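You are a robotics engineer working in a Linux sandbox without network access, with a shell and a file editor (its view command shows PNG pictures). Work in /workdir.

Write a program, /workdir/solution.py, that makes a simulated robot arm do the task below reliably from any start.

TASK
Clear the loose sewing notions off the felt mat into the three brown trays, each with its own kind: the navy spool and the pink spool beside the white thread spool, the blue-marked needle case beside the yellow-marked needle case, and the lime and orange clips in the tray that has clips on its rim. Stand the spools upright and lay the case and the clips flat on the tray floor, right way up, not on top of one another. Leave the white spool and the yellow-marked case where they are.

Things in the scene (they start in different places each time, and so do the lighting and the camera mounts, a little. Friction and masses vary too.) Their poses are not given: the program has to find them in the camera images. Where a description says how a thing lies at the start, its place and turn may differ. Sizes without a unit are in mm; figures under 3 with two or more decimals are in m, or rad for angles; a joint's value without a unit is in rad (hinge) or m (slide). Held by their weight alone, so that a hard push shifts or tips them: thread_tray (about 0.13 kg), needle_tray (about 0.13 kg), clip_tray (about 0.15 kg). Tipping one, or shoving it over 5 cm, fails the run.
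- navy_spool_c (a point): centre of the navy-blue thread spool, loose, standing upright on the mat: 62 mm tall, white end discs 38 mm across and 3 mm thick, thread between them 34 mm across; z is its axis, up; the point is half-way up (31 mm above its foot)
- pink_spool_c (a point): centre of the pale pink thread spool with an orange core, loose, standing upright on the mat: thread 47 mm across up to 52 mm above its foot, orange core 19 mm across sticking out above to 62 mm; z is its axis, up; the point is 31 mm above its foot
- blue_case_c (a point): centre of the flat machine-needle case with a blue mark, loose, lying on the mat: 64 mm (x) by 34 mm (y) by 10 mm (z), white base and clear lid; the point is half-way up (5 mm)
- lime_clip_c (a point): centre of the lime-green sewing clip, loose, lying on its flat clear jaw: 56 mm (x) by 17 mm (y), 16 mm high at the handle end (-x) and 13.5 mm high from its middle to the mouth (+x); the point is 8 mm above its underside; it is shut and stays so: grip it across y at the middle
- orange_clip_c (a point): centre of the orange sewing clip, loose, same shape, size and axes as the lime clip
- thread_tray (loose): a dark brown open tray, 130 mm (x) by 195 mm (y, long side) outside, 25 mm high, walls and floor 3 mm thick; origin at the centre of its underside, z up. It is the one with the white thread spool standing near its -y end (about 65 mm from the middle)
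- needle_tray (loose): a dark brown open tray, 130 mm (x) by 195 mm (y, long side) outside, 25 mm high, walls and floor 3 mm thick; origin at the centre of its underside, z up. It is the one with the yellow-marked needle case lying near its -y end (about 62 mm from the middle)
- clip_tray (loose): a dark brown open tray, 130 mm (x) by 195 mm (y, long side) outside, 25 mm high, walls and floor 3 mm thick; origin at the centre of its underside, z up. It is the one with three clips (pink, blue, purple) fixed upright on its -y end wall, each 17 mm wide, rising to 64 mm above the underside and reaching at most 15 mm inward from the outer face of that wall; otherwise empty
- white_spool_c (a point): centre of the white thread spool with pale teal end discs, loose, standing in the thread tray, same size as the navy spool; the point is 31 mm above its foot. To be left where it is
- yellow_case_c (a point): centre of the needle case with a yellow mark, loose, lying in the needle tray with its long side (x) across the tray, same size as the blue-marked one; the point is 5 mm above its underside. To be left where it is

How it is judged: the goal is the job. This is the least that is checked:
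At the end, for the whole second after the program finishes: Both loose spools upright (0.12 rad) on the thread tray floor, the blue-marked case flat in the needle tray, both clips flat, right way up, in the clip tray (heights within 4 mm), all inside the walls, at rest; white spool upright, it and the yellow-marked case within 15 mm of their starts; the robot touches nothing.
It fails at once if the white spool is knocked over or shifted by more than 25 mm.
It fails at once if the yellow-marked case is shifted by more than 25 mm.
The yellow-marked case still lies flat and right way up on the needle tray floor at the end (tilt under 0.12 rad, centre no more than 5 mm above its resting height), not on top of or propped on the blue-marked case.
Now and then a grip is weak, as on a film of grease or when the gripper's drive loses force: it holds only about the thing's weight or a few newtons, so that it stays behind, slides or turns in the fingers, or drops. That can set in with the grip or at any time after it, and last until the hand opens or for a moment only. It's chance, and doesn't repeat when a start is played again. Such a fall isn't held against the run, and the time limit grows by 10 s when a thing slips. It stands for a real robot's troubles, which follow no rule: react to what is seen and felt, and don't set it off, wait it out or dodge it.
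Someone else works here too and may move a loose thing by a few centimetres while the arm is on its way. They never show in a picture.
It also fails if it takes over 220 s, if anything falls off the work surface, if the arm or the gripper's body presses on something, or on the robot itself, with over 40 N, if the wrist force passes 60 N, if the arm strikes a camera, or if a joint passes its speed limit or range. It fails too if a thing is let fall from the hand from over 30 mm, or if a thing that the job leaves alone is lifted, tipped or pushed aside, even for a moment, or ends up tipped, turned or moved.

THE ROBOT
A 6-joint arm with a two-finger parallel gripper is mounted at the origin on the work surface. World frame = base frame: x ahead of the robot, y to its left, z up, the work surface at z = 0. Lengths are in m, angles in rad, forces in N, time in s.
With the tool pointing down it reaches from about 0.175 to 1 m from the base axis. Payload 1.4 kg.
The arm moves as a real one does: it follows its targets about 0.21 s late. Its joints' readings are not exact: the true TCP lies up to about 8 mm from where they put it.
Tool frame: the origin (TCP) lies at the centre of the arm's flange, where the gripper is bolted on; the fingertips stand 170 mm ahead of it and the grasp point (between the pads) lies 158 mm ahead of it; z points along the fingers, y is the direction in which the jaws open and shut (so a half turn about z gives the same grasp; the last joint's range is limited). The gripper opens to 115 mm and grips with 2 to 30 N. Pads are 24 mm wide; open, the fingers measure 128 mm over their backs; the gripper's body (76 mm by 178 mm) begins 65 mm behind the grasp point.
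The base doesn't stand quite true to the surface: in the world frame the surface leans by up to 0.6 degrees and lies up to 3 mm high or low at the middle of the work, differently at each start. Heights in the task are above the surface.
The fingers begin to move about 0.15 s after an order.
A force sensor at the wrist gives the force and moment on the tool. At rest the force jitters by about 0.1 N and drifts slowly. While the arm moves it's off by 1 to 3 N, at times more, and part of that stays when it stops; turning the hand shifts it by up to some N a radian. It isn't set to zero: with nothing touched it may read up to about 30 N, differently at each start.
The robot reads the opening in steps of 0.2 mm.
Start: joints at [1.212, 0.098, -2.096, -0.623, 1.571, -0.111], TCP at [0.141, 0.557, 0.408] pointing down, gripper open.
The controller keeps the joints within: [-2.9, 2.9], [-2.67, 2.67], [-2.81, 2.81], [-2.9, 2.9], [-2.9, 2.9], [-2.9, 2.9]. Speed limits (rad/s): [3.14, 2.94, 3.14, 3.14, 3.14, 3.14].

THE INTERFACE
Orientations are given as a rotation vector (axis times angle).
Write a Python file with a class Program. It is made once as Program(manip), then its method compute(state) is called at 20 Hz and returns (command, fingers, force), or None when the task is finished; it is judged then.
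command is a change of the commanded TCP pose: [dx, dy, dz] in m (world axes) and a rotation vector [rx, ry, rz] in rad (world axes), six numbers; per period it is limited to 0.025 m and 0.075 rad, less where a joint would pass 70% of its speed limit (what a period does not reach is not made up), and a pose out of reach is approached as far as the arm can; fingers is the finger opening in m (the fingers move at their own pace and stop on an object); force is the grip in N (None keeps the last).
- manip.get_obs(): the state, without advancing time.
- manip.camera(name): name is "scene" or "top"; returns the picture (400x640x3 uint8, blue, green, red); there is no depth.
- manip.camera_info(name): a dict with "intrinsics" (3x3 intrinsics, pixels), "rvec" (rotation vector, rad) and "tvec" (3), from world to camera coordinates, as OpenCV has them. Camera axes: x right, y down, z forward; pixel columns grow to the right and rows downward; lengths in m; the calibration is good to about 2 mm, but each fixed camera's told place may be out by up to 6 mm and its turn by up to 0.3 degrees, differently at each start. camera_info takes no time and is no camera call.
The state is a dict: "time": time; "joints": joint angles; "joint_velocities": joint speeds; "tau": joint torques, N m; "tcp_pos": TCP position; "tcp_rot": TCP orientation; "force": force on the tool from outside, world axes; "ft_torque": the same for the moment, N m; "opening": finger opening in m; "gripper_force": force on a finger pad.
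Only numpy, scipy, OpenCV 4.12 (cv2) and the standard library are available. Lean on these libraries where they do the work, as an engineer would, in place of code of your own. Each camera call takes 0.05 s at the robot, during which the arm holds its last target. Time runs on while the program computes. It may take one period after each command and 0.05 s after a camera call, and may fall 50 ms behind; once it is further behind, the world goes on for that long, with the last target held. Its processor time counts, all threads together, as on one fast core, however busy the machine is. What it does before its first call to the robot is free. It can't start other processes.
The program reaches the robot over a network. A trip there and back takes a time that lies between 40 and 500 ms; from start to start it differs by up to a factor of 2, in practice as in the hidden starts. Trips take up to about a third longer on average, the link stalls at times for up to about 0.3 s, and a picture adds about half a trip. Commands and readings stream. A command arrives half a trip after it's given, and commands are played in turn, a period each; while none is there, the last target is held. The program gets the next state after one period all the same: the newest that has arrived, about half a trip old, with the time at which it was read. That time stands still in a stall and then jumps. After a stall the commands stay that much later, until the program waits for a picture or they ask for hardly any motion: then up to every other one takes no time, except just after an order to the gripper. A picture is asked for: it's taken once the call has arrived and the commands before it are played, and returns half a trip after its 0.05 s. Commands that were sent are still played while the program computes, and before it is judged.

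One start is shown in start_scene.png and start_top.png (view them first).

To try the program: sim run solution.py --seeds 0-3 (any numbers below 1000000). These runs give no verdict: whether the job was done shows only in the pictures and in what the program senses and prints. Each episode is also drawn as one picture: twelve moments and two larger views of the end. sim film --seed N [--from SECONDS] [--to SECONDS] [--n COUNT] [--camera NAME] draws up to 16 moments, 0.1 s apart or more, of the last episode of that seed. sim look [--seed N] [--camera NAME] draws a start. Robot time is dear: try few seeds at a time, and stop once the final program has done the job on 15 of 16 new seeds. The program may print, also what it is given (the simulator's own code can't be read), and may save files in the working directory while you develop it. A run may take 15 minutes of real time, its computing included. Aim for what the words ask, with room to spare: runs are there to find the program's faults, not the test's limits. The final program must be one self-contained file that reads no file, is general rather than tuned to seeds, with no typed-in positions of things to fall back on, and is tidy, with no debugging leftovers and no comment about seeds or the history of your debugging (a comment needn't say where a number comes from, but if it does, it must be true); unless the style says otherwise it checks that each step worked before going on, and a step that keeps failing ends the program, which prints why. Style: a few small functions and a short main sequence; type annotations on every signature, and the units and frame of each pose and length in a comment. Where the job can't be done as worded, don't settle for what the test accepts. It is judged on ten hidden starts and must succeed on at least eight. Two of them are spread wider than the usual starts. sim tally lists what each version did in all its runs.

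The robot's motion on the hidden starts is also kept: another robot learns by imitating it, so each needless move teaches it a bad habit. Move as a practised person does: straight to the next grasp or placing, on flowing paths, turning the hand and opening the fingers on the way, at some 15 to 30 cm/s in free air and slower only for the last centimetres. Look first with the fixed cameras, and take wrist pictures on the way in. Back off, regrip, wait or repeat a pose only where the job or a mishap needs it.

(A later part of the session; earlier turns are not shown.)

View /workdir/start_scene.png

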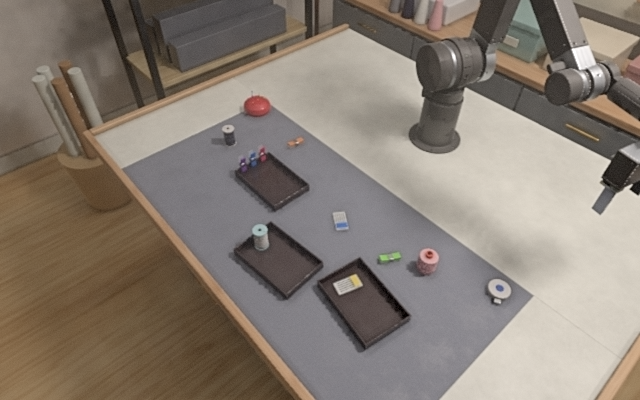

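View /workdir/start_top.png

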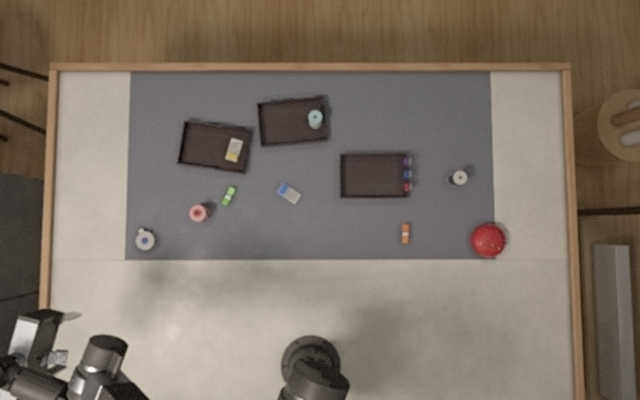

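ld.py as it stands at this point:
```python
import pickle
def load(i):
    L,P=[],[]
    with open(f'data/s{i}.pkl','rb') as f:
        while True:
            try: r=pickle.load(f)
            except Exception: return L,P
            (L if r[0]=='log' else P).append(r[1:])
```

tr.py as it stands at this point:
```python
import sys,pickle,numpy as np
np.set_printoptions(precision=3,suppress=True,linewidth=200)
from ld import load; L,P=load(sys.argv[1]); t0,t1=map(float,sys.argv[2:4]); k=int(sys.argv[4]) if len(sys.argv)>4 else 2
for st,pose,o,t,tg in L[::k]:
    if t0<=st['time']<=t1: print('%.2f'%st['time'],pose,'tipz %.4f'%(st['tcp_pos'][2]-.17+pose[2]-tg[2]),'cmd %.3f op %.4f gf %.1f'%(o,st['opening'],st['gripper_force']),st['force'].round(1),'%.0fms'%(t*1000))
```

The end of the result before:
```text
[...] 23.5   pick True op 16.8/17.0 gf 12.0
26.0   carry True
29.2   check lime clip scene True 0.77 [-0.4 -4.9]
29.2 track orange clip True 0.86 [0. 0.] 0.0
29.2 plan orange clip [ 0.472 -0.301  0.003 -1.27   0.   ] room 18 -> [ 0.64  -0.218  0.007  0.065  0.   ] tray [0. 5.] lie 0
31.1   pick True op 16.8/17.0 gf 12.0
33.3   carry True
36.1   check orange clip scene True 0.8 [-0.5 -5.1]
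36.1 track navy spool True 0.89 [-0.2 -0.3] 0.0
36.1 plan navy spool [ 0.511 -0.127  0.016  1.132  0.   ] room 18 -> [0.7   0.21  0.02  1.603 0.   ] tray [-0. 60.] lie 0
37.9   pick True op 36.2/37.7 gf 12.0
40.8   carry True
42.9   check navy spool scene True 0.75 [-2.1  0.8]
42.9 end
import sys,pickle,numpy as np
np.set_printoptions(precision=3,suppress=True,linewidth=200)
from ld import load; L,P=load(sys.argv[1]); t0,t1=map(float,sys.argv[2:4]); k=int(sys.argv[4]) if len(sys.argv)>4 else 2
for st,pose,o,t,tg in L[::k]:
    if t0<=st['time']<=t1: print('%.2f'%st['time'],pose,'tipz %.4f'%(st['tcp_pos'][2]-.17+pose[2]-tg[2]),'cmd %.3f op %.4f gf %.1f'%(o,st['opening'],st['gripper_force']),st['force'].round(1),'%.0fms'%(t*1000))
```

```bash
cd /workdir && python3 - <<'E'
import numpy as np
from ld import load
L,P=load('114610')
t=np.array([l[0]['time'] for l in L]); f=np.array([l[0]['force'] for l in L]); f-=f[0]
for i in range(len(t)):
    if np.linalg.norm(f[i])>5: print(round(t[i],2),f[i].round(1),L[i][1].round(3),round(L[i][0]['opening'],4),round(L[i][0]['gripper_force'],1))
E
python3 tr.py 114610 36.8 42 2
```

```text
7.67 [ 0.6 -0.1  5.2] [0.44  0.265 0.021 0.733 0.   ] 0.0469 12.0
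7.72 [0.2 0.1 6.2] [0.44  0.265 0.025 0.733 0.   ] 0.0469 12.0
7.77 [0.6 0.1 6.2] [0.44  0.265 0.031 0.733 0.   ] 0.0469 12.0
7.82 [0.5 0.1 6.2] [0.44  0.265 0.038 0.733 0.   ] 0.0469 12.0
7.86 [ 0.4 -0.1  6. ] [0.44  0.265 0.047 0.733 0.   ] 0.0469 12.0
7.91 [ 0.4 -0.2  6.2] [0.44  0.265 0.056 0.733 0.   ] 0.0469 12.0
7.96 [ 0.4 -0.   6.2] [0.44  0.265 0.066 0.735 0.   ] 0.0469 12.0
10.27 [-2.4 -0.2  7.9] [0.702 0.15  0.02  1.603 0.   ] 0.0469 12.0
10.31 [-2.2 -0.5  5.9] [0.702 0.15  0.02  1.603 0.   ] 0.0469 11.9
10.37 [-2.4 -0.5  7.4] [0.702 0.15  0.02  1.603 0.   ] 0.0469 11.9
10.42 [-3.1 -0.5  7.9] [0.702 0.15  0.02  1.603 0.   ] 0.0467 12.0
10.47 [-3.2 -1.   8.7] [0.702 0.15  0.02  1.603 0.   ] 0.0467 11.9
10.51 [-3.2 -0.7  8.5] [0.702 0.15  0.02  1.603 0.   ] 0.0467 11.9
10.57 [-2.9 -0.4  8.5] [0.702 0.15  0.02  1.603 0.   ] 0.0467 12.0
10.6 [-2.9 -0.6  8.5] [0.702 0.15  0.02  1.603 0.   ] 0.0467 12.0
13.49 [ 5.4 -2.4  0.3] [ 0.549  0.403  0.104 -0.149  0.   ] 0.0539 0.0
13.52 [ 5.4 -2.3  0.6] [ 0.55   0.404  0.103 -0.149  0.   ] 0.0539 0.0
13.58 [ 5.6 -1.8  0.2] [ 0.551  0.404  0.101 -0.149  0.   ] 0.0539 0.0
13.64 [ 5.5 -1.7  0.2] [ 0.553  0.405  0.097 -0.149  0.   ] 0.0539 0.0
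13.68 [ 5.6 -1.7  0. ] [ 0.555  0.406  0.092 -0.149  0.   ] 0.0539 0.0
13.74 [ 5.2 -2.1  0.1] [ 0.558  0.407  0.085 -0.149  0.   ] 0.0539 0.0
13.79 [ 5.3 -1.7  0. ] [ 0.561  0.408  0.077 -0.149  0.   ] 0.0539 0.0
13.82 [ 5.4 -1.8  0.3] [ 0.564  0.41   0.069 -0.149  0.   ] 0.0539 0.0
13.88 [ 5.1 -1.8  0.1] [ 0.566  0.411  0.06  -0.149  0.   ] 0.0539 0.0
13.94 [ 5.  -1.5 -0.2] [ 0.568  0.412  0.051 -0.149  0.   ] 0.0539 0.0
13.98 [ 5.5 -1.5  0.4] [ 0.57   0.412  0.041 -0.149  0.   ] 0.0539 0.0
14.03 [ 5.2 -2.2 -0.7] [ 0.57   0.412  0.033 -0.149  0.   ] 0.0539 0.0
14.09 [ 5.2 -2.4  0.3] [ 0.571  0.413  0.025 -0.149  0.   ] 0.0539 0.0
14.13 [ 5.5 -2.4  0.4] [ 0.571  0.413  0.019 -0.149  0.   ] 0.0539 0.0
14.18 [ 5.7 -1.4  0.3] [ 0.571  0.413  0.013 -0.149  0.   ] 0.0539 0.0
14.28 [ 5.5 -1.4  1. ] [ 0.571  0.413  0.007 -0.149  0.   ] 0.0539 0.0
14.33 [ 5.4 -3.   0.2] [ 0.571  0.413  0.005 -0.149  0.   ] 0.0539 0.0
14.39 [ 6.8 -2.4  0.1] [ 0.571  0.413  0.004 -0.149  0.   ] 0.0539 0.0
14.44 [ 6.1 -1.6  0.7] [ 0.571  0.413  0.004 -0.149  0.   ] 0.0539 0.0
14.49 [ 5.5 -1.4 -0.4] [ 0.571  0.413  0.003 -0.149  0.   ] 0.0539 0.0
14.54 [ 5.2 -1.7  0.3] [ 0.571  0.413  0.003 -0.149  0.   ] 0.0539 0.0
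14.58 [ 4.9 -2.1 -0. ] [ 0.571  0.413  0.003 -0.149  0.   ] 0.0539 0.0
14.63 [ 5.6 -2.2  0.6] [ 0.571  0.413  0.003 -0.149  0.   ] 0.0539 0.0
14.74 [ 4.9 -2.  -0.5] [ 0.571  0.413  0.003 -0.149  0.   ] 0.0539 0.0
14.79 [ 5.  -1.5 -0.3] [ 0.571  0.413  0.003 -0.149  0.   ] 0.0539 0.0
14.83 [ 5.  -1.8  0.5] [ 0.571  0.413  0.003 -0.149  0.   ] 0.0539 0.0
14.89 [ 5.6 -1.5  0.1] [ 0.571  0.413  0.003 -0.149  0.   ] 0.0539 0.0
14.93 [ 5.8 -1.6  0.4] [ 0.571  0.413  0.003 -0.149  0.   ] 0.0539 0.0
14.98 [ 5.6 -1.6  0.1] [ 0.571  0.413  0.003 -0.149  0.   ] 0.0539 0.0
15.03 [ 5.8 -1.8  0.1] [ 0.571  0.413  0.003 -0.149  0.   ] 0.0539 0.0
15.09 [ 5.8 -2.   0.5] [ 0.571  0.413  0.003 -0.149  0.   ] 0.0539 0.0
15.13 [ 5.6 -1.9  0.5] [ 0.571  0.413  0.003 -0.149  0.   ] 0.0514 0.0
15.19 [ 5.5 -1.8  0.3] [ 0.571  0.413  0.003 -0.149  0.   ] 0.0442 0.0
15.22 [ 5.5 -1.8 -0.1] [ 0.571  0.413  0.003 -0.149  0.   ] 0.0393 0.0
15.28 [ 5.  -1.7  1.3] [ 0.571  0.413  0.003 -0.149  0.   ] 0.0338 12.0
15.33 [ 4.9 -1.9  1.9] [ 0.571  0.413  0.004 -0.149  0.   ] 0.0338 12.0
15.38 [ 4.6 -2.1  2.4] [ 0.571  0.413  0.005 -0.149  0.   ] 0.0338 12.0
15.44 [ 4.7 -2.2  2.9] [ 0.571  0.413  0.008 -0.149  0.   ] 0.0338 12.0
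15.48 [ 4.4 -2.2  3.3] [ 0.571  0.412  0.012 -0.149  0.   ] 0.0338 12.0
15.54 [ 4.2 -2.3  4.2] [ 0.571  0.412  0.018 -0.149  0.   ] 0.0338 12.0
15.58 [ 3.9 -2.4  4.7] [ 0.57   0.411  0.024 -0.148  0.   ] 0.0338 12.0
15.63 [ 3.9 -2.6  5.1] [ 0.57   0.408  0.031 -0.147  0.   ] 0.0338 12.0
15.69 [ 4.  -2.5  5. ] [ 0.57   0.404  0.037 -0.146  0.   ] 0.0338 12.0
15.74 [ 3.9 -2.6  5.2] [ 0.569  0.397  0.042 -0.143  0.   ] 0.0338 12.0
15.78 [ 6.  -1.2  2.6] [ 0.568  0.389  0.046 -0.14   0.   ] 0.0338 12.0
15.84 [ 5.5 -1.6 -0.2] [ 0.567  0.378  0.048 -0.136  0.   ] 0.0338 12.0
15.88 [ 5.1 -2.2 -0.8] [ 0.565  0.366  0.049 -0.131  0.   ] 0.0338 12.0
15.93 [ 5.2 -2.3 -0.7] [ 0.564  0.353  0.05  -0.126  0.   ] 0.0338 12.0
15.99 [ 5.4 -1.8 -0.5] [ 0.562  0.339  0.05  -0.121  0.   ] 0.0338 12.0
16.04 [ 5.4 -2.  -1. ] [ 0.56   0.325  0.05  -0.115  0.   ] 0.0338 12.0
16.09 [ 5.2 -1.9 -0.2] [ 0.559  0.311  0.05  -0.11   0.   ] 0.0338 12.0
16.14 [ 5.1 -1.   0.3] [ 0.557  0.297  0.05  -0.105  0.   ] 0.0338 12.0
16.19 [ 5.4 -0.7  0.6] [ 0.556  0.283  0.05  -0.099  0.   ] 0.0338 12.0
16.23 [ 5.4 -1.2  0.1] [ 0.554  0.269  0.05  -0.094  0.   ] 0.0338 12.0
16.28 [ 6.  -0.7  0.1] [ 0.552  0.255  0.05  -0.089  0.   ] 0.0338 12.0
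16.33 [ 5.2 -0.   0.1] [ 0.551  0.242  0.05  -0.083  0.   ] 0.0338 12.0
16.39 [ 5.  -0.6 -0. ] [ 0.549  0.228  0.05  -0.078  0.   ] 0.0338 12.0
16.54 [ 5.6 -0.3  0.5] [ 0.544  0.186  0.05  -0.062  0.   ] 0.0338 12.0
16.63 [ 5.7 -1.3  0.7] [ 0.541  0.159  0.049 -0.051  0.   ] 0.0338 12.0
16.68 [ 4.9 -1.3 -0.4] [ 0.54   0.147  0.048 -0.047  0.   ] 0.0338 12.0
16.74 [ 5.  -1.  -0.3] [ 0.539  0.137  0.045 -0.043  0.   ] 0.0338 12.0
16.84 [ 5.2 -1.3 -0.2] [ 0.537  0.123  0.036 -0.038  0.   ] 0.0338 12.0
16.89 [ 5.3 -0.7 -1.4] [ 0.537  0.119  0.031 -0.036  0.   ] 0.0338 12.0
16.94 [ 5.8 -0.7 -0.1] [ 0.536  0.117  0.025 -0.035  0.   ] 0.0338 12.0
17.13 [ 4.9 -2.4  1. ] [ 0.536  0.116  0.01  -0.035  0.   ] 0.0338 12.0
17.18 [ 6.1 -1.7  0.2] [ 0.536  0.116  0.009 -0.035  0.   ] 0.0338 12.0
17.23 [ 6.  -1.2  0.6] [ 0.536  0.116  0.008 -0.035  0.   ] 0.0338 12.0
17.28 [ 5.3 -1.4  0.6] [ 0.536  0.116  0.007 -0.035  0.   ] 0.0338 12.0
17.33 [ 5.4 -2.2  0.4] [ 0.536  0.116  0.007 -0.035  0.   ] 0.0338 12.0
17.39 [ 6.  -1.6 -0.6] [ 0.536  0.116  0.007 -0.035  0.   ] 0.0338 12.0
17.49 [ 5.6 -0.6 -0.2] [ 0.536  0.116  0.007 -0.035  0.   ] 0.0338 12.0
17.53 [ 5.2 -1.1 -0.7] [ 0.536  0.116  0.007 -0.035  0.   ] 0.0338 12.0
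17.58 [ 5.3 -1.2 -0.7] [ 0.536  0.116  0.007 -0.035  0.   ] 0.0338 12.0
17.63 [ 5.1 -1.2 -0.5] [ 0.536  0.116  0.007 -0.035  0.   ] 0.0338 12.0
17.68 [ 5.5 -1.1 -0.2] [ 0.536  0.116  0.007 -0.035  0.   ] 0.0338 12.0
17.73 [ 5.1 -1.2 -0.1] [ 0.536  0.116  0.007 -0.035  0.   ] 0.0338 12.0
17.78 [ 5.2 -1.2  0.2] [ 0.536  0.116  0.007 -0.035  0.   ] 0.0338 12.0
17.84 [ 5.7 -1.2  0.1] [ 0.536  0.116  0.007 -0.035  0.   ] 0.0338 12.0
17.88 [ 5.  -1.3 -0.1] [ 0.536  0.116  0.007 -0.035  0.   ] 0.0338 12.0
17.94 [ 4.9 -1.5 -0.1] [ 0.536  0.116  0.007 -0.035  0.   ] 0.0338 12.0
17.98 [ 5.1 -1.4 -0.1] [ 0.536  0.116  0.007 -0.035  0.   ] 0.0338 12.0
18.04 [ 5.2 -1.5  0.1] [ 0.536  0.116  0.007 -0.035  0.   ] 0.0338 12.0
18.09 [ 5.1 -1.3  0.3] [ 0.536  0.116  0.007 -0.035  0.   ] 0.0373 0.0
18.13 [ 5.  -1.3  0. ] [ 0.536  0.116  0.008 -0.035  0.   ] 0.0425 0.0
18.24 [ 5.  -1.1  0.2] [ 0.536  0.116  0.012 -0.035  0.   ] 0.0527 0.0
18.29 [ 5.  -1.5  0.2] [ 0.536  0.116  0.016 -0.035  0.   ] 0.0536 0.0
18.33 [ 5.2 -1.3  0.3] [ 0.536  0.116  0.022 -0.035  0.   ] 0.0538 0.0
18.38 [ 5.  -1.1  0.3] [ 0.536  0.116  0.029 -0.035  0.   ] 0.0539 0.0
18.44 [ 4.9 -1.4  0.3] [ 0.536  0.116  0.038 -0.035  0.   ] 0.0539 0.0
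18.49 [ 5.  -1.1  0.3] [ 0.536  0.116  0.047 -0.035  0.   ] 0.0539 0.0
18.54 [ 5.1 -1.5  0.3] [ 0.536  0.116  0.057 -0.034  0.   ] 0.0539 0.0
18.58 [ 5.1 -1.5  0.2] [ 0.536  0.114  0.066 -0.031  0.   ] 0.0539 0.0
18.63 [ 5.4 -1.8 -0.3] [ 0.535  0.112  0.074 -0.026  0.   ] 0.0539 0.0
18.68 [ 5.4 -1.4 -0.2] [ 0.533  0.109  0.081 -0.017  0.   ] 0.0539 0.0
18.73 [ 5.2 -1.9 -0.4] [ 0.53   0.103  0.087 -0.003  0.   ] 0.0539 0.0
18.78 [ 5.  -1.9 -0.6] [0.527 0.095 0.091 0.016 0.   ] 0.0539 0.0
18.93 [ 5.9 -1.7 -0.3] [0.511 0.062 0.096 0.094 0.   ] 0.0539 0.0
18.98 [ 6.3 -0.9  0.1] [0.506 0.05  0.097 0.124 0.   ] 0.0539 0.0
19.04 [ 6.1 -1.3  0.4] [0.5   0.037 0.097 0.155 0.   ] 0.0539 0.0
19.13 [ 4.9 -1.8  0.5] [0.488 0.012 0.098 0.216 0.   ] 0.0539 0.0
19.18 [ 5.2 -0.6  0.1] [ 0.482 -0.001  0.098  0.246  0.   ] 0.0539 0.0
19.24 [ 6.1 -0.4  0.6] [ 0.476 -0.013  0.099  0.277  0.   ] 0.0505 0.0
19.28 [ 5.4 -1.6  0.7] [ 0.47  -0.026  0.099  0.307  0.   ] 0.0453 0.0
19.34 [ 5.4 -0.8 -0.9] [ 0.464 -0.039  0.099  0.338  0.   ] 0.0395 0.0
19.38 [ 5.2 -0.6  0.7] [ 0.458 -0.052  0.1    0.368  0.   ] 0.038 0.0
20.14 [4.5 1.6 1.7] [ 0.377 -0.227  0.105  0.79   0.   ] 0.0369 0.0
23.62 [0.2 1.5 6.2] [ 0.389 -0.217  0.005  0.812  0.   ] 0.0168 12.0
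23.68 [0.1 1.6 6.8] [ 0.389 -0.217  0.008  0.812  0.   ] 0.0168 12.0
23.72 [-0.3  1.8  6.9] [ 0.389 -0.217  0.012  0.812  0.   ] 0.0168 12.0
23.77 [-0.1  1.8  6.9] [ 0.389 -0.217  0.018  0.812  0.   ] 0.0168 12.0
23.82 [-0.2  1.5  7.1] [ 0.389 -0.217  0.025  0.812  0.   ] 0.0168 12.0
23.87 [0.  1.8 7. ] [ 0.389 -0.217  0.034  0.812  0.   ] 0.0168 12.0
23.91 [-0.1  1.7  6.9] [ 0.389 -0.217  0.043  0.812  0.   ] 0.0168 12.0
23.97 [0.3 1.1 5.6] [ 0.389 -0.217  0.053  0.81   0.   ] 0.0168 12.0
25.42 [ 5.  -2.6  0.3] [ 0.643 -0.263  0.026  0.065  0.   ] 0.0168 12.0
25.47 [ 5.1 -2.1 -0.3] [ 0.643 -0.263  0.02   0.065  0.   ] 0.0168 12.0
25.58 [ 5.4 -1.8  0.8] [ 0.643 -0.263  0.012  0.065  0.   ] 0.0168 12.0
25.62 [ 6.3 -1.   1.1] [ 0.643 -0.263  0.01   0.065  0.   ] 0.0168 12.0
25.67 [ 5.  -1.   0.1] [ 0.643 -0.263  0.009  0.065  0.   ] 0.0168 12.0
25.87 [ 4.8 -1.5  0.5] [ 0.643 -0.263  0.007  0.065  0.   ] 0.0168 12.0
25.92 [ 5.3 -1.1 -0.7] [ 0.643 -0.263  0.007  0.065  0.   ] 0.0168 12.0
25.97 [ 5.5 -1.1 -0.8] [ 0.643 -0.263  0.007  0.065  0.   ] 0.0168 12.0
26.02 [ 5.4 -1.2 -1. ] [ 0.643 -0.263  0.007  0.065  0.   ] 0.0168 12.0
26.12 [ 5.  -1.3 -0.5] [ 0.643 -0.263  0.007  0.065  0.   ] 0.0168 12.0
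26.18 [ 2.9 -0.7  8.3] [ 0.643 -0.263  0.007  0.065  0.   ] 0.0168 12.0
26.22 [ 3.3 -0.7  6.4] [ 0.643 -0.263  0.007  0.065  0.   ] 0.0168 12.0
26.27 [ 2.8 -1.   7.5] [ 0.643 -0.263  0.007  0.065  0.   ] 0.0168 12.0
26.32 [ 2.9 -0.3  7.7] [ 0.643 -0.263  0.007  0.065  0.   ] 0.0168 12.0
26.36 [ 2.8 -0.6  8.6] [ 0.643 -0.263  0.007  0.065  0.   ] 0.0168 12.0
26.42 [ 2.6 -0.1  9.4] [ 0.643 -0.263  0.007  0.065  0.   ] 0.0168 12.0
26.48 [ 2.9 -0.1  9.6] [ 0.643 -0.263  0.007  0.065  0.   ] 0.0168 12.0
26.52 [ 2.7 -0.5  9.6] [ 0.643 -0.263  0.007  0.065  0.   ] 0.0168 12.0
26.72 [ 5.3 -1.1  0.1] [ 0.643 -0.263  0.012  0.065  0.   ] 0.0357 0.0
26.78 [4.7 0.2 4.4] [ 0.643 -0.263  0.016  0.065  0.   ] 0.0366 1.9
26.82 [3.5 0.4 5.8] [ 0.643 -0.263  0.022  0.065  0.   ] 0.0367 2.8
26.88 [3.7 0.3 6. ] [ 0.643 -0.263  0.029  0.065  0.   ] 0.0369 3.0
26.92 [3.6 0.5 6. ] [ 0.643 -0.263  0.038  0.065  0.   ] 0.0369 2.9
26.97 [3.6 0.4 6.2] [ 0.643 -0.263  0.047  0.065  0.   ] 0.0369 3.0
27.02 [3.7 0.4 6. ] [ 0.642 -0.263  0.057  0.063  0.   ] 0.0369 3.0
27.06 [ 5.1 -0.3  3.6] [ 0.642 -0.264  0.066  0.057  0.   ] 0.0369 1.9
27.12 [ 5.1 -0.8 -0.1] [ 0.64  -0.264  0.074  0.047  0.   ] 0.0369 0.0
27.27 [ 5.8 -0.7 -1.3] [ 0.628 -0.268  0.091 -0.038  0.   ] 0.0369 0.0
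27.32 [ 5.5 -0.8 -1.1] [ 0.622 -0.27   0.094 -0.086  0.   ] 0.0369 0.0
27.37 [ 5.2 -1.  -1. ] [ 0.614 -0.272  0.096 -0.14   0.   ] 0.0369 0.0
27.42 [ 5.5 -1.2 -0.5] [ 0.606 -0.275  0.097 -0.199  0.   ] 0.0369 0.0
27.48 [ 6.1 -0.7 -0.4] [ 0.598 -0.278  0.097 -0.26   0.   ] 0.0369 0.0
27.52 [ 5.4 -2.  -0.1] [ 0.589 -0.28   0.098 -0.323  0.   ] 0.0369 0.0
27.58 [5.7 0.1 0.4] [ 0.581 -0.283  0.098 -0.385  0.   ] 0.0369 0.0
27.62 [ 5.1 -0.9 -0.2] [ 0.572 -0.286  0.099 -0.448  0.   ] 0.0369 0.0
27.78 [ 5.9 -2.   0.6] [ 0.546 -0.294  0.1   -0.635  0.   ] 0.0369 0.0
27.82 [ 6.4 -2.2  0.9] [ 0.537 -0.297  0.101 -0.698  0.   ] 0.0369 0.0
27.88 [ 6.7 -2.5  0.8] [ 0.529 -0.299  0.101 -0.76   0.   ] 0.0369 0.0
27.92 [ 6.4 -2.4  1.5] [ 0.52  -0.302  0.102 -0.823  0.   ] 0.0369 0.0
27.97 [ 6.2 -3.2  0.3] [ 0.512 -0.305  0.102 -0.885  0.   ] 0.0369 0.0
28.02 [ 7.1 -3.  -1.1] [ 0.503 -0.308  0.103 -0.948  0.   ] 0.0369 0.0
28.07 [ 5.2 -2.8  0. ] [ 0.495 -0.31   0.103 -1.009  0.   ] 0.0369 0.0
28.12 [ 4.7 -3.3 -0.5] [ 0.486 -0.313  0.103 -1.068  0.   ] 0.0369 0.0
28.17 [ 5.5 -3.3 -0.6] [ 0.479 -0.315  0.104 -1.122  0.   ] 0.0369 0.0
28.22 [ 6.6 -3.7 -0.7] [ 0.472 -0.317  0.104 -1.169  0.   ] 0.0369 0.0
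28.27 [ 6.8 -4.2 -0. ] [ 0.467 -0.319  0.105 -1.206  0.   ] 0.0369 0.0
28.32 [ 6.5 -4.7  0.3] [ 0.463 -0.32   0.105 -1.234  0.   ] 0.0369 0.0
28.38 [ 5.5 -3.9  0.2] [ 0.461 -0.321  0.105 -1.252  0.   ] 0.0369 0.0
28.42 [ 6.1 -5.   1.2] [ 0.46  -0.321  0.105 -1.263  0.   ] 0.0369 0.0
28.47 [ 6.7 -5.   1.3] [ 0.459 -0.322  0.105 -1.268  0.   ] 0.0369 0.0
28.52 [ 6.1 -4.6  0.4] [ 0.459 -0.322  0.105 -1.269  0.   ] 0.0369 0.0
28.58 [ 6.1 -5.5 -0.3] [ 0.459 -0.322  0.105 -1.27   0.   ] 0.0369 0.0
28.62 [ 7.2 -6.  -0.5] [ 0.459 -0.322  0.105 -1.27   0.   ] 0.0369 0.0
29.27 [ 5.2 -6.8  0.1] [ 0.459 -0.321  0.104 -1.27   0.   ] 0.0369 0.0
29.32 [ 4.9 -6.5 -0.1] [ 0.459 -0.321  0.103 -1.27   0.   ] 0.0369 0.0
29.37 [ 5.2 -6.6 -0.1] [ 0.46  -0.32   0.101 -1.27   0.   ] 0.0369 0.0
29.41 [ 5.  -6.4 -0. ] [ 0.461 -0.318  0.097 -1.27   0.   ] 0.0369 0.0
29.47 [ 5.  -6.7 -0.2] [ 0.462 -0.316  0.092 -1.27   0.   ] 0.0369 0.0
29.52 [ 5.  -6.4 -0. ] [ 0.464 -0.313  0.085 -1.27   0.   ] 0.0369 0.0
29.56 [ 4.9 -6.7 -0.3] [ 0.466 -0.31   0.078 -1.27   0.   ] 0.0369 0.0
29.62 [ 5.  -6.3 -0.1] [ 0.468 -0.307  0.069 -1.27   0.   ] 0.0369 0.0
29.66 [ 5.2 -6.4 -0.2] [ 0.469 -0.305  0.06  -1.27   0.   ] 0.0369 0.0
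29.71 [ 5.3 -7.   0.4] [ 0.471 -0.303  0.051 -1.27   0.   ] 0.0369 0.0
29.76 [ 5.3 -6.6  0.5] [ 0.471 -0.302  0.042 -1.27   0.   ] 0.0369 0.0
29.81 [ 5.6 -6.9 -0.4] [ 0.472 -0.301  0.033 -1.27   0.   ] 0.0369 0.0
29.86 [ 5.5 -6.6  0.3] [ 0.472 -0.301  0.025 -1.27   0.   ] 0.0369 0.0
29.92 [ 4.3 -6.4  0.8] [ 0.472 -0.301  0.019 -1.27   0.   ] 0.0369 0.0
29.96 [ 4.3 -6.3  0.3] [ 0.472 -0.301  0.014 -1.27   0.   ] 0.0369 0.0
30.01 [ 4.6 -6.2  0.3] [ 0.472 -0.301  0.01  -1.27   0.   ] 0.0369 0.0
30.06 [ 5.5 -7.1  0.6] [ 0.472 -0.301  0.007 -1.27   0.   ] 0.0369 0.0
30.11 [ 5.7 -6.5  0.6] [ 0.472 -0.301  0.005 -1.27   0.   ] 0.0369 0.0
30.15 [ 5.4 -6.1  0.6] [ 0.472 -0.301  0.004 -1.27   0.   ] 0.0369 0.0
30.22 [ 5.2 -7.1  0.3] [ 0.472 -0.301  0.004 -1.27   0.   ] 0.0369 0.0
30.26 [ 5.9 -7.3  1.1] [ 0.472 -0.301  0.003 -1.27   0.   ] 0.0369 0.0
30.32 [ 4.9 -6.7 -0.3] [ 0.472 -0.301  0.003 -1.27   0.   ] 0.0369 0.0
30.37 [ 5.3 -6.4 -0.3] [ 0.472 -0.301  0.003 -1.27   0.   ] 0.0369 0.0
30.41 [ 4.9 -6.3 -0.1] [ 0.472 -0.301  0.003 -1.27   0.   ] 0.0369 0.0
30.46 [ 4.8 -6.5 -0.4] [ 0.472 -0.301  0.003 -1.27   0.   ] 0.0369 0.0
30.52 [ 5.1 -6.5 -0.7] [ 0.472 -0.301  0.003 -1.27   0.   ] 0.0369 0.0
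30.56 [ 5.1 -6.7 -0.2] [ 0.472 -0.301  0.003 -1.27   0.   ] 0.0369 0.0
30.61 [ 5.7 -5.9  0.3] [ 0.472 -0.301  0.003 -1.27   0.   ] 0.0369 0.0
30.66 [ 5.  -6.2  0.4] [ 0.472 -0.301  0.003 -1.27   0.   ] 0.0369 0.0
30.71 [ 4.9 -6.4 -0.2] [ 0.472 -0.301  0.003 -1.27   0.   ] 0.0369 0.0
30.76 [ 5.2 -6.6  0.1] [ 0.472 -0.301  0.003 -1.27   0.   ] 0.0369 0.0
30.82 [ 5.3 -6.8  0.5] [ 0.472 -0.301  0.003 -1.27   0.   ] 0.0369 0.0
30.87 [ 5.3 -6.7  0.3] [ 0.472 -0.301  0.003 -1.27   0.   ] 0.0369 0.0
30.91 [ 5.3 -6.7  0.4] [ 0.472 -0.301  0.003 -1.27   0.   ] 0.0344 0.0
30.96 [ 5.4 -6.6 -0.2] [ 0.472 -0.301  0.003 -1.27   0.   ] 0.0284 0.0
31.01 [ 5.1 -6.7  0.1] [ 0.472 -0.301  0.003 -1.27   0.   ] 0.021 0.0
31.07 [ 4.8 -6.1  2.2] [ 0.472 -0.301  0.003 -1.27   0.   ] 0.0168 12.0
31.12 [ 4.5 -6.   2.9] [ 0.472 -0.301  0.004 -1.27   0.   ] 0.0168 12.0
31.17 [ 4.4 -5.7  3.7] [ 0.472 -0.301  0.005 -1.27   0.   ] 0.0168 12.0
31.22 [ 4.4 -5.5  4.5] [ 0.472 -0.301  0.008 -1.27   0.   ] 0.0168 12.0
31.26 [ 4.  -5.3  4.9] [ 0.472 -0.301  0.012 -1.269  0.   ] 0.0168 12.0
31.31 [ 3.7 -5.1  5.9] [ 0.472 -0.301  0.018 -1.267  0.   ] 0.0168 12.0
31.35 [ 4.  -5.3  5.8] [ 0.473 -0.3    0.024 -1.261  0.   ] 0.0168 12.0
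31.41 [ 4.  -5.   5.8] [ 0.475 -0.299  0.031 -1.25   0.   ] 0.0168 12.0
31.45 [ 3.9 -5.2  6. ] [ 0.477 -0.298  0.037 -1.23   0.   ] 0.0168 12.0
31.51 [ 3.9 -5.   5.9] [ 0.481 -0.296  0.042 -1.201  0.   ] 0.0168 12.0
31.57 [ 5.6 -7.1  1. ] [ 0.486 -0.294  0.046 -1.162  0.   ] 0.0168 12.0
31.61 [ 5.4 -6.7 -0.3] [ 0.492 -0.291  0.048 -1.114  0.   ] 0.0168 12.0
31.67 [ 5.1 -6.4 -0.6] [ 0.499 -0.288  0.049 -1.059  0.   ] 0.0168 12.0
31.71 [ 4.8 -6.4 -0.5] [ 0.506 -0.284  0.05  -1.     0.   ] 0.0168 12.0
31.77 [ 5.  -7.   0.1] [ 0.514 -0.28   0.05  -0.938  0.   ] 0.0168 12.0
31.82 [ 5.1 -7.1 -1. ] [ 0.522 -0.276  0.05  -0.876  0.   ] 0.0168 12.0
31.87 [ 5.  -7.1 -0.6] [ 0.529 -0.273  0.05  -0.813  0.   ] 0.0168 12.0
31.91 [ 4.8 -7.1  0.2] [ 0.537 -0.269  0.05  -0.751  0.   ] 0.0168 12.0
31.97 [ 4.8 -7.5 -0.3] [ 0.545 -0.265  0.05  -0.688  0.   ] 0.0168 12.0
32.01 [ 5.1 -6.5 -0.4] [ 0.553 -0.261  0.05  -0.626  0.   ] 0.0168 12.0
32.07 [ 4.6 -6.6  0.1] [ 0.561 -0.257  0.05  -0.563  0.   ] 0.0168 12.0
32.11 [ 4.7 -6.4  0.6] [ 0.569 -0.253  0.05  -0.501  0.   ] 0.0168 12.0
32.16 [ 5.  -5.1 -0.1] [ 0.577 -0.249  0.05  -0.438  0.   ] 0.0168 12.0
32.21 [ 4.1 -5.9 -0.5] [ 0.584 -0.246  0.05  -0.376  0.   ] 0.0168 12.0
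32.27 [ 6.1 -4.9  0.8] [ 0.592 -0.242  0.05  -0.313  0.   ] 0.0168 12.0
32.32 [ 5.3 -4.1 -0.4] [ 0.6   -0.238  0.05  -0.251  0.   ] 0.0168 12.0
32.37 [ 5.3 -4.8 -1. ] [ 0.608 -0.234  0.05  -0.19   0.   ] 0.0168 12.0
32.42 [ 4.8 -4.8 -1.2] [ 0.615 -0.231  0.049 -0.131  0.   ] 0.0168 12.0
32.47 [ 6.  -4.5 -1.4] [ 0.622 -0.227  0.048 -0.078  0.   ] 0.0168 12.0
32.51 [ 6.3 -3.5 -0.8] [ 0.628 -0.224  0.045 -0.032  0.   ] 0.0168 12.0
32.57 [ 4.9 -4.   0.8] [ 0.632 -0.222  0.041  0.005  0.   ] 0.0168 12.0
32.62 [ 5.6 -4.5 -0.1] [ 0.636 -0.221  0.037  0.032  0.   ] 0.0168 12.0
32.66 [ 5.9 -4.  -0. ] [ 0.638 -0.219  0.031  0.049  0.   ] 0.0168 12.0
32.71 [ 5.8 -4.7 -1.4] [ 0.639 -0.219  0.025  0.059  0.   ] 0.0168 12.0
32.76 [ 5.4 -2.3 -1.1] [ 0.64  -0.219  0.02   0.063  0.   ] 0.0168 12.0
32.82 [ 4.8 -1.8  0.1] [ 0.64  -0.218  0.016  0.065  0.   ] 0.0168 12.0
32.87 [ 5.9 -1.8  0.5] [ 0.64  -0.218  0.013  0.065  0.   ] 0.0168 12.0
32.92 [ 4.8 -2.4 -0.6] [ 0.64  -0.218  0.01   0.065  0.   ] 0.0168 12.0
32.97 [ 5.8 -1.5 -1. ] [ 0.64  -0.218  0.009  0.065  0.   ] 0.0168 12.0
33.02 [ 5.5 -1.8 -0.7] [ 0.64  -0.218  0.008  0.065  0.   ] 0.0168 12.0
33.05 [ 6.2 -0.8 -0.1] [ 0.64  -0.218  0.007  0.065  0.   ] 0.0168 12.0
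33.12 [ 5.9 -2.2  0.7] [ 0.64  -0.218  0.007  0.065  0.   ] 0.0168 12.0
33.17 [ 5.7 -1.7  0.2] [ 0.64  -0.218  0.007  0.065  0.   ] 0.0168 12.0
33.47 [ 5.4 -1.1 -0.5] [ 0.64  -0.218  0.007  0.065  0.   ] 0.0168 12.0
33.52 [ 5.2 -1.1 -0.3] [ 0.64  -0.218  0.007  0.065  0.   ] 0.0168 12.0
33.57 [ 4.1 -0.8  3.8] [ 0.64  -0.218  0.007  0.065  0.   ] 0.0168 12.0
33.66 [ 3.9 -0.9  3.1] [ 0.64  -0.218  0.007  0.065  0.   ] 0.0168 12.0
33.72 [ 3.9 -0.5  4.4] [ 0.64  -0.218  0.007  0.065  0.   ] 0.0168 12.0
33.77 [ 3.6 -0.7  5.6] [ 0.64  -0.218  0.007  0.065  0.   ] 0.0168 12.0
33.81 [ 3.6 -0.8  6.4] [ 0.64  -0.218  0.007  0.065  0.   ] 0.0168 12.0
33.92 [ 5.5 -1.1 -0.3] [ 0.64  -0.218  0.008  0.065  0.   ] 0.0268 0.0
33.96 [4.6 0.5 2.6] [ 0.64  -0.218  0.009  0.065  0.   ] 0.0324 1.3
34.01 [4.7 0.8 5.8] [ 0.64  -0.218  0.012  0.065  0.   ] 0.0353 2.8
34.07 [4.7 0.5 5.3] [ 0.64  -0.218  0.016  0.065  0.   ] 0.0366 2.6
34.11 [4.6 0.6 5.4] [ 0.64  -0.218  0.022  0.065  0.   ] 0.0367 2.6
34.16 [4.5 0.4 5.3] [ 0.64  -0.218  0.029  0.065  0.   ] 0.0369 2.7
34.21 [4.5 0.6 5.6] [ 0.64  -0.218  0.038  0.065  0.   ] 0.0369 2.7
34.25 [4.7 0.6 5.5] [ 0.64  -0.218  0.047  0.065  0.   ] 0.0369 2.7
34.31 [4.3 0.3 5.5] [ 0.639 -0.218  0.057  0.067  0.   ] 0.0369 2.7
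34.37 [ 6.3 -1.3  2.2] [ 0.639 -0.218  0.066  0.072  0.   ] 0.0369 0.9
34.46 [ 5.  -0.7 -0.8] [ 0.635 -0.216  0.081  0.102  0.   ] 0.0369 0.0
34.51 [ 4.9 -0.8 -0.7] [ 0.631 -0.214  0.087  0.13   0.   ] 0.0369 0.0
34.56 [ 4.8 -1.3 -0.8] [ 0.626 -0.212  0.091  0.168  0.   ] 0.0369 0.0
34.62 [ 4.8 -1.4 -0.4] [ 0.62  -0.208  0.094  0.215  0.   ] 0.0369 0.0
34.92 [ 4.9 -0.6  1. ] [ 0.571 -0.184  0.1    0.577  0.   ] 0.0369 0.0
34.97 [ 5.1 -1.7  0.6] [ 0.563 -0.18   0.1    0.64   0.   ] 0.0369 0.0
38.18 [-0.1  0.5  5.7] [ 0.511 -0.127  0.038  1.132  0.   ] 0.0362 12.0
38.24 [-0.4  0.6  5.7] [ 0.511 -0.127  0.047  1.132  0.   ] 0.0362 12.0
38.28 [-0.2  0.4  5.5] [ 0.511 -0.127  0.056  1.132  0.   ] 0.0362 12.0
38.34 [-0.4  0.4  5.2] [ 0.512 -0.126  0.066  1.133  0.   ] 0.0362 12.0
36.88 [ 0.511 -0.127  0.021  1.132  0.   ] tipz 0.0883 cmd 0.058 op 0.0577 gf 0.0 [ 12.4 -18.8  -4.3] 0ms
36.98 [ 0.511 -0.127  0.018  1.132  0.   ] tipz 0.0739 cmd 0.058 op 0.0577 gf 0.0 [ 12.  -19.1  -5. ] 0ms
37.08 [ 0.511 -0.127  0.016  1.132  0.   ] tipz 0.0569 cmd 0.058 op 0.0577 gf 0.0 [ 12.1 -19.3  -5.3] 0ms
37.18 [ 0.511 -0.127  0.016  1.132  0.   ] tipz 0.0407 cmd 0.058 op 0.0577 gf 0.0 [ 12.2 -18.9  -5.2] 0ms
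37.28 [ 0.511 -0.127  0.016  1.132  0.   ] tipz 0.0282 cmd 0.000 op 0.0577 gf 0.0 [ 12.1 -18.3  -5.6] 0ms
37.38 [ 0.511 -0.127  0.016  1.132  0.   ] tipz 0.0211 cmd 0.000 op 0.0577 gf 0.0 [ 11.3 -18.6  -5.3] 0ms
37.49 [ 0.511 -0.127  0.016  1.132  0.   ] tipz 0.0186 cmd 0.000 op 0.0577 gf 0.0 [ 11.7 -18.8  -5. ] 0ms
37.58 [ 0.511 -0.127  0.016  1.132  0.   ] tipz 0.0182 cmd 0.000 op 0.0577 gf 0.0 [ 11.9 -18.8  -4.7] 0ms
37.68 [ 0.511 -0.127  0.016  1.132  0.   ] tipz 0.0180 cmd 0.000 op 0.0577 gf 0.0 [ 11.9 -19.1  -5. ] 0ms
37.78 [ 0.511 -0.127  0.016  1.132  0.   ] tipz 0.0176 cmd 0.000 op 0.0480 gf 0.0 [ 11.9 -18.7  -5. ] 0ms
37.88 [ 0.511 -0.127  0.016  1.132  0.   ] tipz 0.0173 cmd 0.000 op 0.0362 gf 12.0 [ 12.2 -19.   -4.3] 0ms
37.98 [ 0.511 -0.127  0.018  1.132  0.   ] tipz 0.0172 cmd 0.000 op 0.0362 gf 12.0 [ 11.8 -18.6  -1.9] 0ms
38.08 [ 0.511 -0.127  0.025  1.132  0.   ] tipz 0.0172 cmd 0.000 op 0.0362 gf 12.0 [ 11.5 -18.7  -0.7] 0ms
38.18 [ 0.511 -0.127  0.038  1.132  0.   ] tipz 0.0171 cmd 0.000 op 0.0362 gf 12.0 [ 11.3 -18.6   0.6] 0ms
38.28 [ 0.511 -0.127  0.056  1.132  0.   ] tipz 0.0171 cmd 0.000 op 0.0362 gf 12.0 [ 11.3 -18.6   0.4] 0ms
38.38 [ 0.512 -0.125  0.075  1.135  0.   ] tipz 0.0172 cmd 0.000 op 0.0362 gf 12.0 [ 12.6 -19.2  -3. ] 0ms
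38.48 [ 0.516 -0.119  0.09   1.143  0.   ] tipz 0.0184 cmd 0.000 op 0.0362 gf 12.0 [ 11.4 -18.9  -5.5] 0ms
38.59 [ 0.523 -0.106  0.099  1.162  0.   ] tipz 0.0267 cmd 0.000 op 0.0362 gf 12.0 [ 12.3 -18.4  -5.9] 1ms
38.69 [ 0.534 -0.086  0.102  1.19   0.   ] tipz 0.0403 cmd 0.000 op 0.0362 gf 12.0 [ 11.7 -17.9  -6.5] 0ms
38.78 [ 0.547 -0.062  0.103  1.223  0.   ] tipz 0.0560 cmd 0.000 op 0.0362 gf 12.0 [ 12.1 -18.9  -5.2] 0ms
38.88 [ 0.561 -0.038  0.103  1.257  0.   ] tipz 0.0733 cmd 0.000 op 0.0362 gf 12.0 [ 12.  -18.8  -5.6] 0ms
38.98 [ 0.575 -0.013  0.103  1.291  0.   ] tipz 0.0881 cmd 0.000 op 0.0362 gf 12.0 [ 11.6 -20.5  -5.8] 0ms
39.08 [0.588 0.011 0.103 1.325 0.   ] tipz 0.0973 cmd 0.000 op 0.0362 gf 12.0 [ 11.6 -19.7  -5. ] 1ms
39.18 [0.602 0.035 0.103 1.359 0.   ] tipz 0.1024 cmd 0.000 op 0.0362 gf 12.0 [ 11.8 -19.6  -5.3] 0ms
39.28 [0.616 0.06  0.103 1.394 0.   ] tipz 0.1044 cmd 0.000 op 0.0362 gf 12.0 [ 11.7 -20.5  -5.4] 0ms
39.38 [0.629 0.084 0.103 1.428 0.   ] tipz 0.1047 cmd 0.000 op 0.0362 gf 12.0 [ 11.2 -19.7  -5.1] 0ms
39.49 [0.643 0.109 0.103 1.462 0.   ] tipz 0.1046 cmd 0.000 op 0.0362 gf 12.0 [ 11.  -18.9  -5. ] 0ms
39.58 [0.657 0.133 0.103 1.496 0.   ] tipz 0.1046 cmd 0.000 op 0.0362 gf 12.0 [ 11.7 -18.4  -5.1] 0ms
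39.68 [0.67  0.157 0.103 1.53  0.   ] tipz 0.1047 cmd 0.000 op 0.0362 gf 12.0 [ 12.1 -18.1  -5.6] 0ms
39.77 [0.683 0.179 0.101 1.561 0.   ] tipz 0.1047 cmd 0.000 op 0.0362 gf 12.0 [ 11.9 -18.1  -6.2] 0ms
39.88 [0.692 0.196 0.095 1.585 0.   ] tipz 0.1048 cmd 0.000 op 0.0362 gf 12.0 [ 11.6 -19.6  -4.9] 0ms
39.99 [0.698 0.206 0.083 1.598 0.   ] tipz 0.1048 cmd 0.000 op 0.0362 gf 12.0 [  9.5 -19.9  -4.5] 0ms
40.09 [0.7   0.209 0.066 1.603 0.   ] tipz 0.1049 cmd 0.000 op 0.0362 gf 12.0 [ 11.6 -19.7  -5.9] 0ms
40.19 [0.7   0.21  0.048 1.603 0.   ] tipz 0.1045 cmd 0.000 op 0.0362 gf 12.0 [ 10.8 -19.7  -5. ] 0ms
40.28 [0.7   0.21  0.034 1.603 0.   ] tipz 0.1026 cmd 0.000 op 0.0362 gf 12.0 [ 10.9 -18.7  -5.4] 0ms
40.38 [0.7   0.21  0.026 1.603 0.   ] tipz 0.0965 cmd 0.000 op 0.0362 gf 12.0 [ 10.6 -20.2  -5. ] 0ms
40.49 [0.7   0.21  0.022 1.603 0.   ] tipz 0.0834 cmd 0.000 op 0.0362 gf 12.0 [ 10.5 -19.5  -4.8] 0ms
40.59 [0.7   0.21  0.021 1.603 0.   ] tipz 0.0671 cmd 0.000 op 0.0362 gf 12.0 [ 10.3 -19.7  -4.8] 0ms
40.68 [0.7   0.21  0.02  1.603 0.   ] tipz 0.0517 cmd 0.000 op 0.0362 gf 12.0 [ 10.2 -18.6  -4.9] 0ms
40.79 [0.7   0.21  0.02  1.603 0.   ] tipz 0.0368 cmd 0.000 op 0.0362 gf 12.0 [  9.9 -18.8  -6.1] 0ms
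40.89 [0.7   0.21  0.02  1.603 0.   ] tipz 0.0282 cmd 0.000 op 0.0362 gf 12.0 [ 10.2 -19.6  -6.4] 0ms
40.98 [0.7   0.21  0.02  1.603 0.   ] tipz 0.0245 cmd 0.058 op 0.0362 gf 12.0 [ 10.3 -19.9  -6.1] 0ms
41.08 [0.7   0.21  0.02  1.603 0.   ] tipz 0.0230 cmd 0.058 op 0.0362 gf 12.0 [ 10.1 -19.7  -5.3] 0ms
41.18 [0.7   0.21  0.02  1.603 0.   ] tipz 0.0224 cmd 0.058 op 0.0362 gf 12.0 [ 10.3 -19.6  -5.2] 0ms
41.29 [0.7   0.21  0.02  1.603 0.   ] tipz 0.0218 cmd 0.058 op 0.0362 gf 12.0 [ 10.1 -19.7  -3.7] 0ms
41.39 [0.7   0.21  0.02  1.603 0.   ] tipz 0.0216 cmd 0.058 op 0.0396 gf 0.0 [ 10.  -19.8  -4.5] 0ms
41.49 [0.7   0.21  0.021 1.603 0.   ] tipz 0.0212 cmd 0.058 op 0.0529 gf 0.0 [ 10.3 -19.8  -4.5] 0ms
41.59 [0.7   0.21  0.025 1.603 0.   ] tipz 0.0209 cmd 0.058 op 0.0572 gf 0.0 [ 10.1 -20.   -4.8] 1ms
41.69 [0.7   0.209 0.035 1.603 0.   ] tipz 0.0207 cmd 0.058 op 0.0576 gf 0.0 [ 10.2 -19.7  -4.7] 0ms
41.79 [0.699 0.209 0.051 1.603 0.   ] tipz 0.0207 cmd 0.058 op 0.0577 gf 0.0 [ 10.  -20.   -4.7] 0ms
41.89 [0.697 0.207 0.072 1.603 0.   ] tipz 0.0207 cmd 0.058 op 0.0577 gf 0.0 [ 10.2 -19.7  -4.8] 0ms
41.98 [0.693 0.202 0.094 1.603 0.   ] tipz 0.0211 cmd 0.058 op 0.0577 gf 0.0 [  9.9 -19.7  -5. ] 0ms
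```

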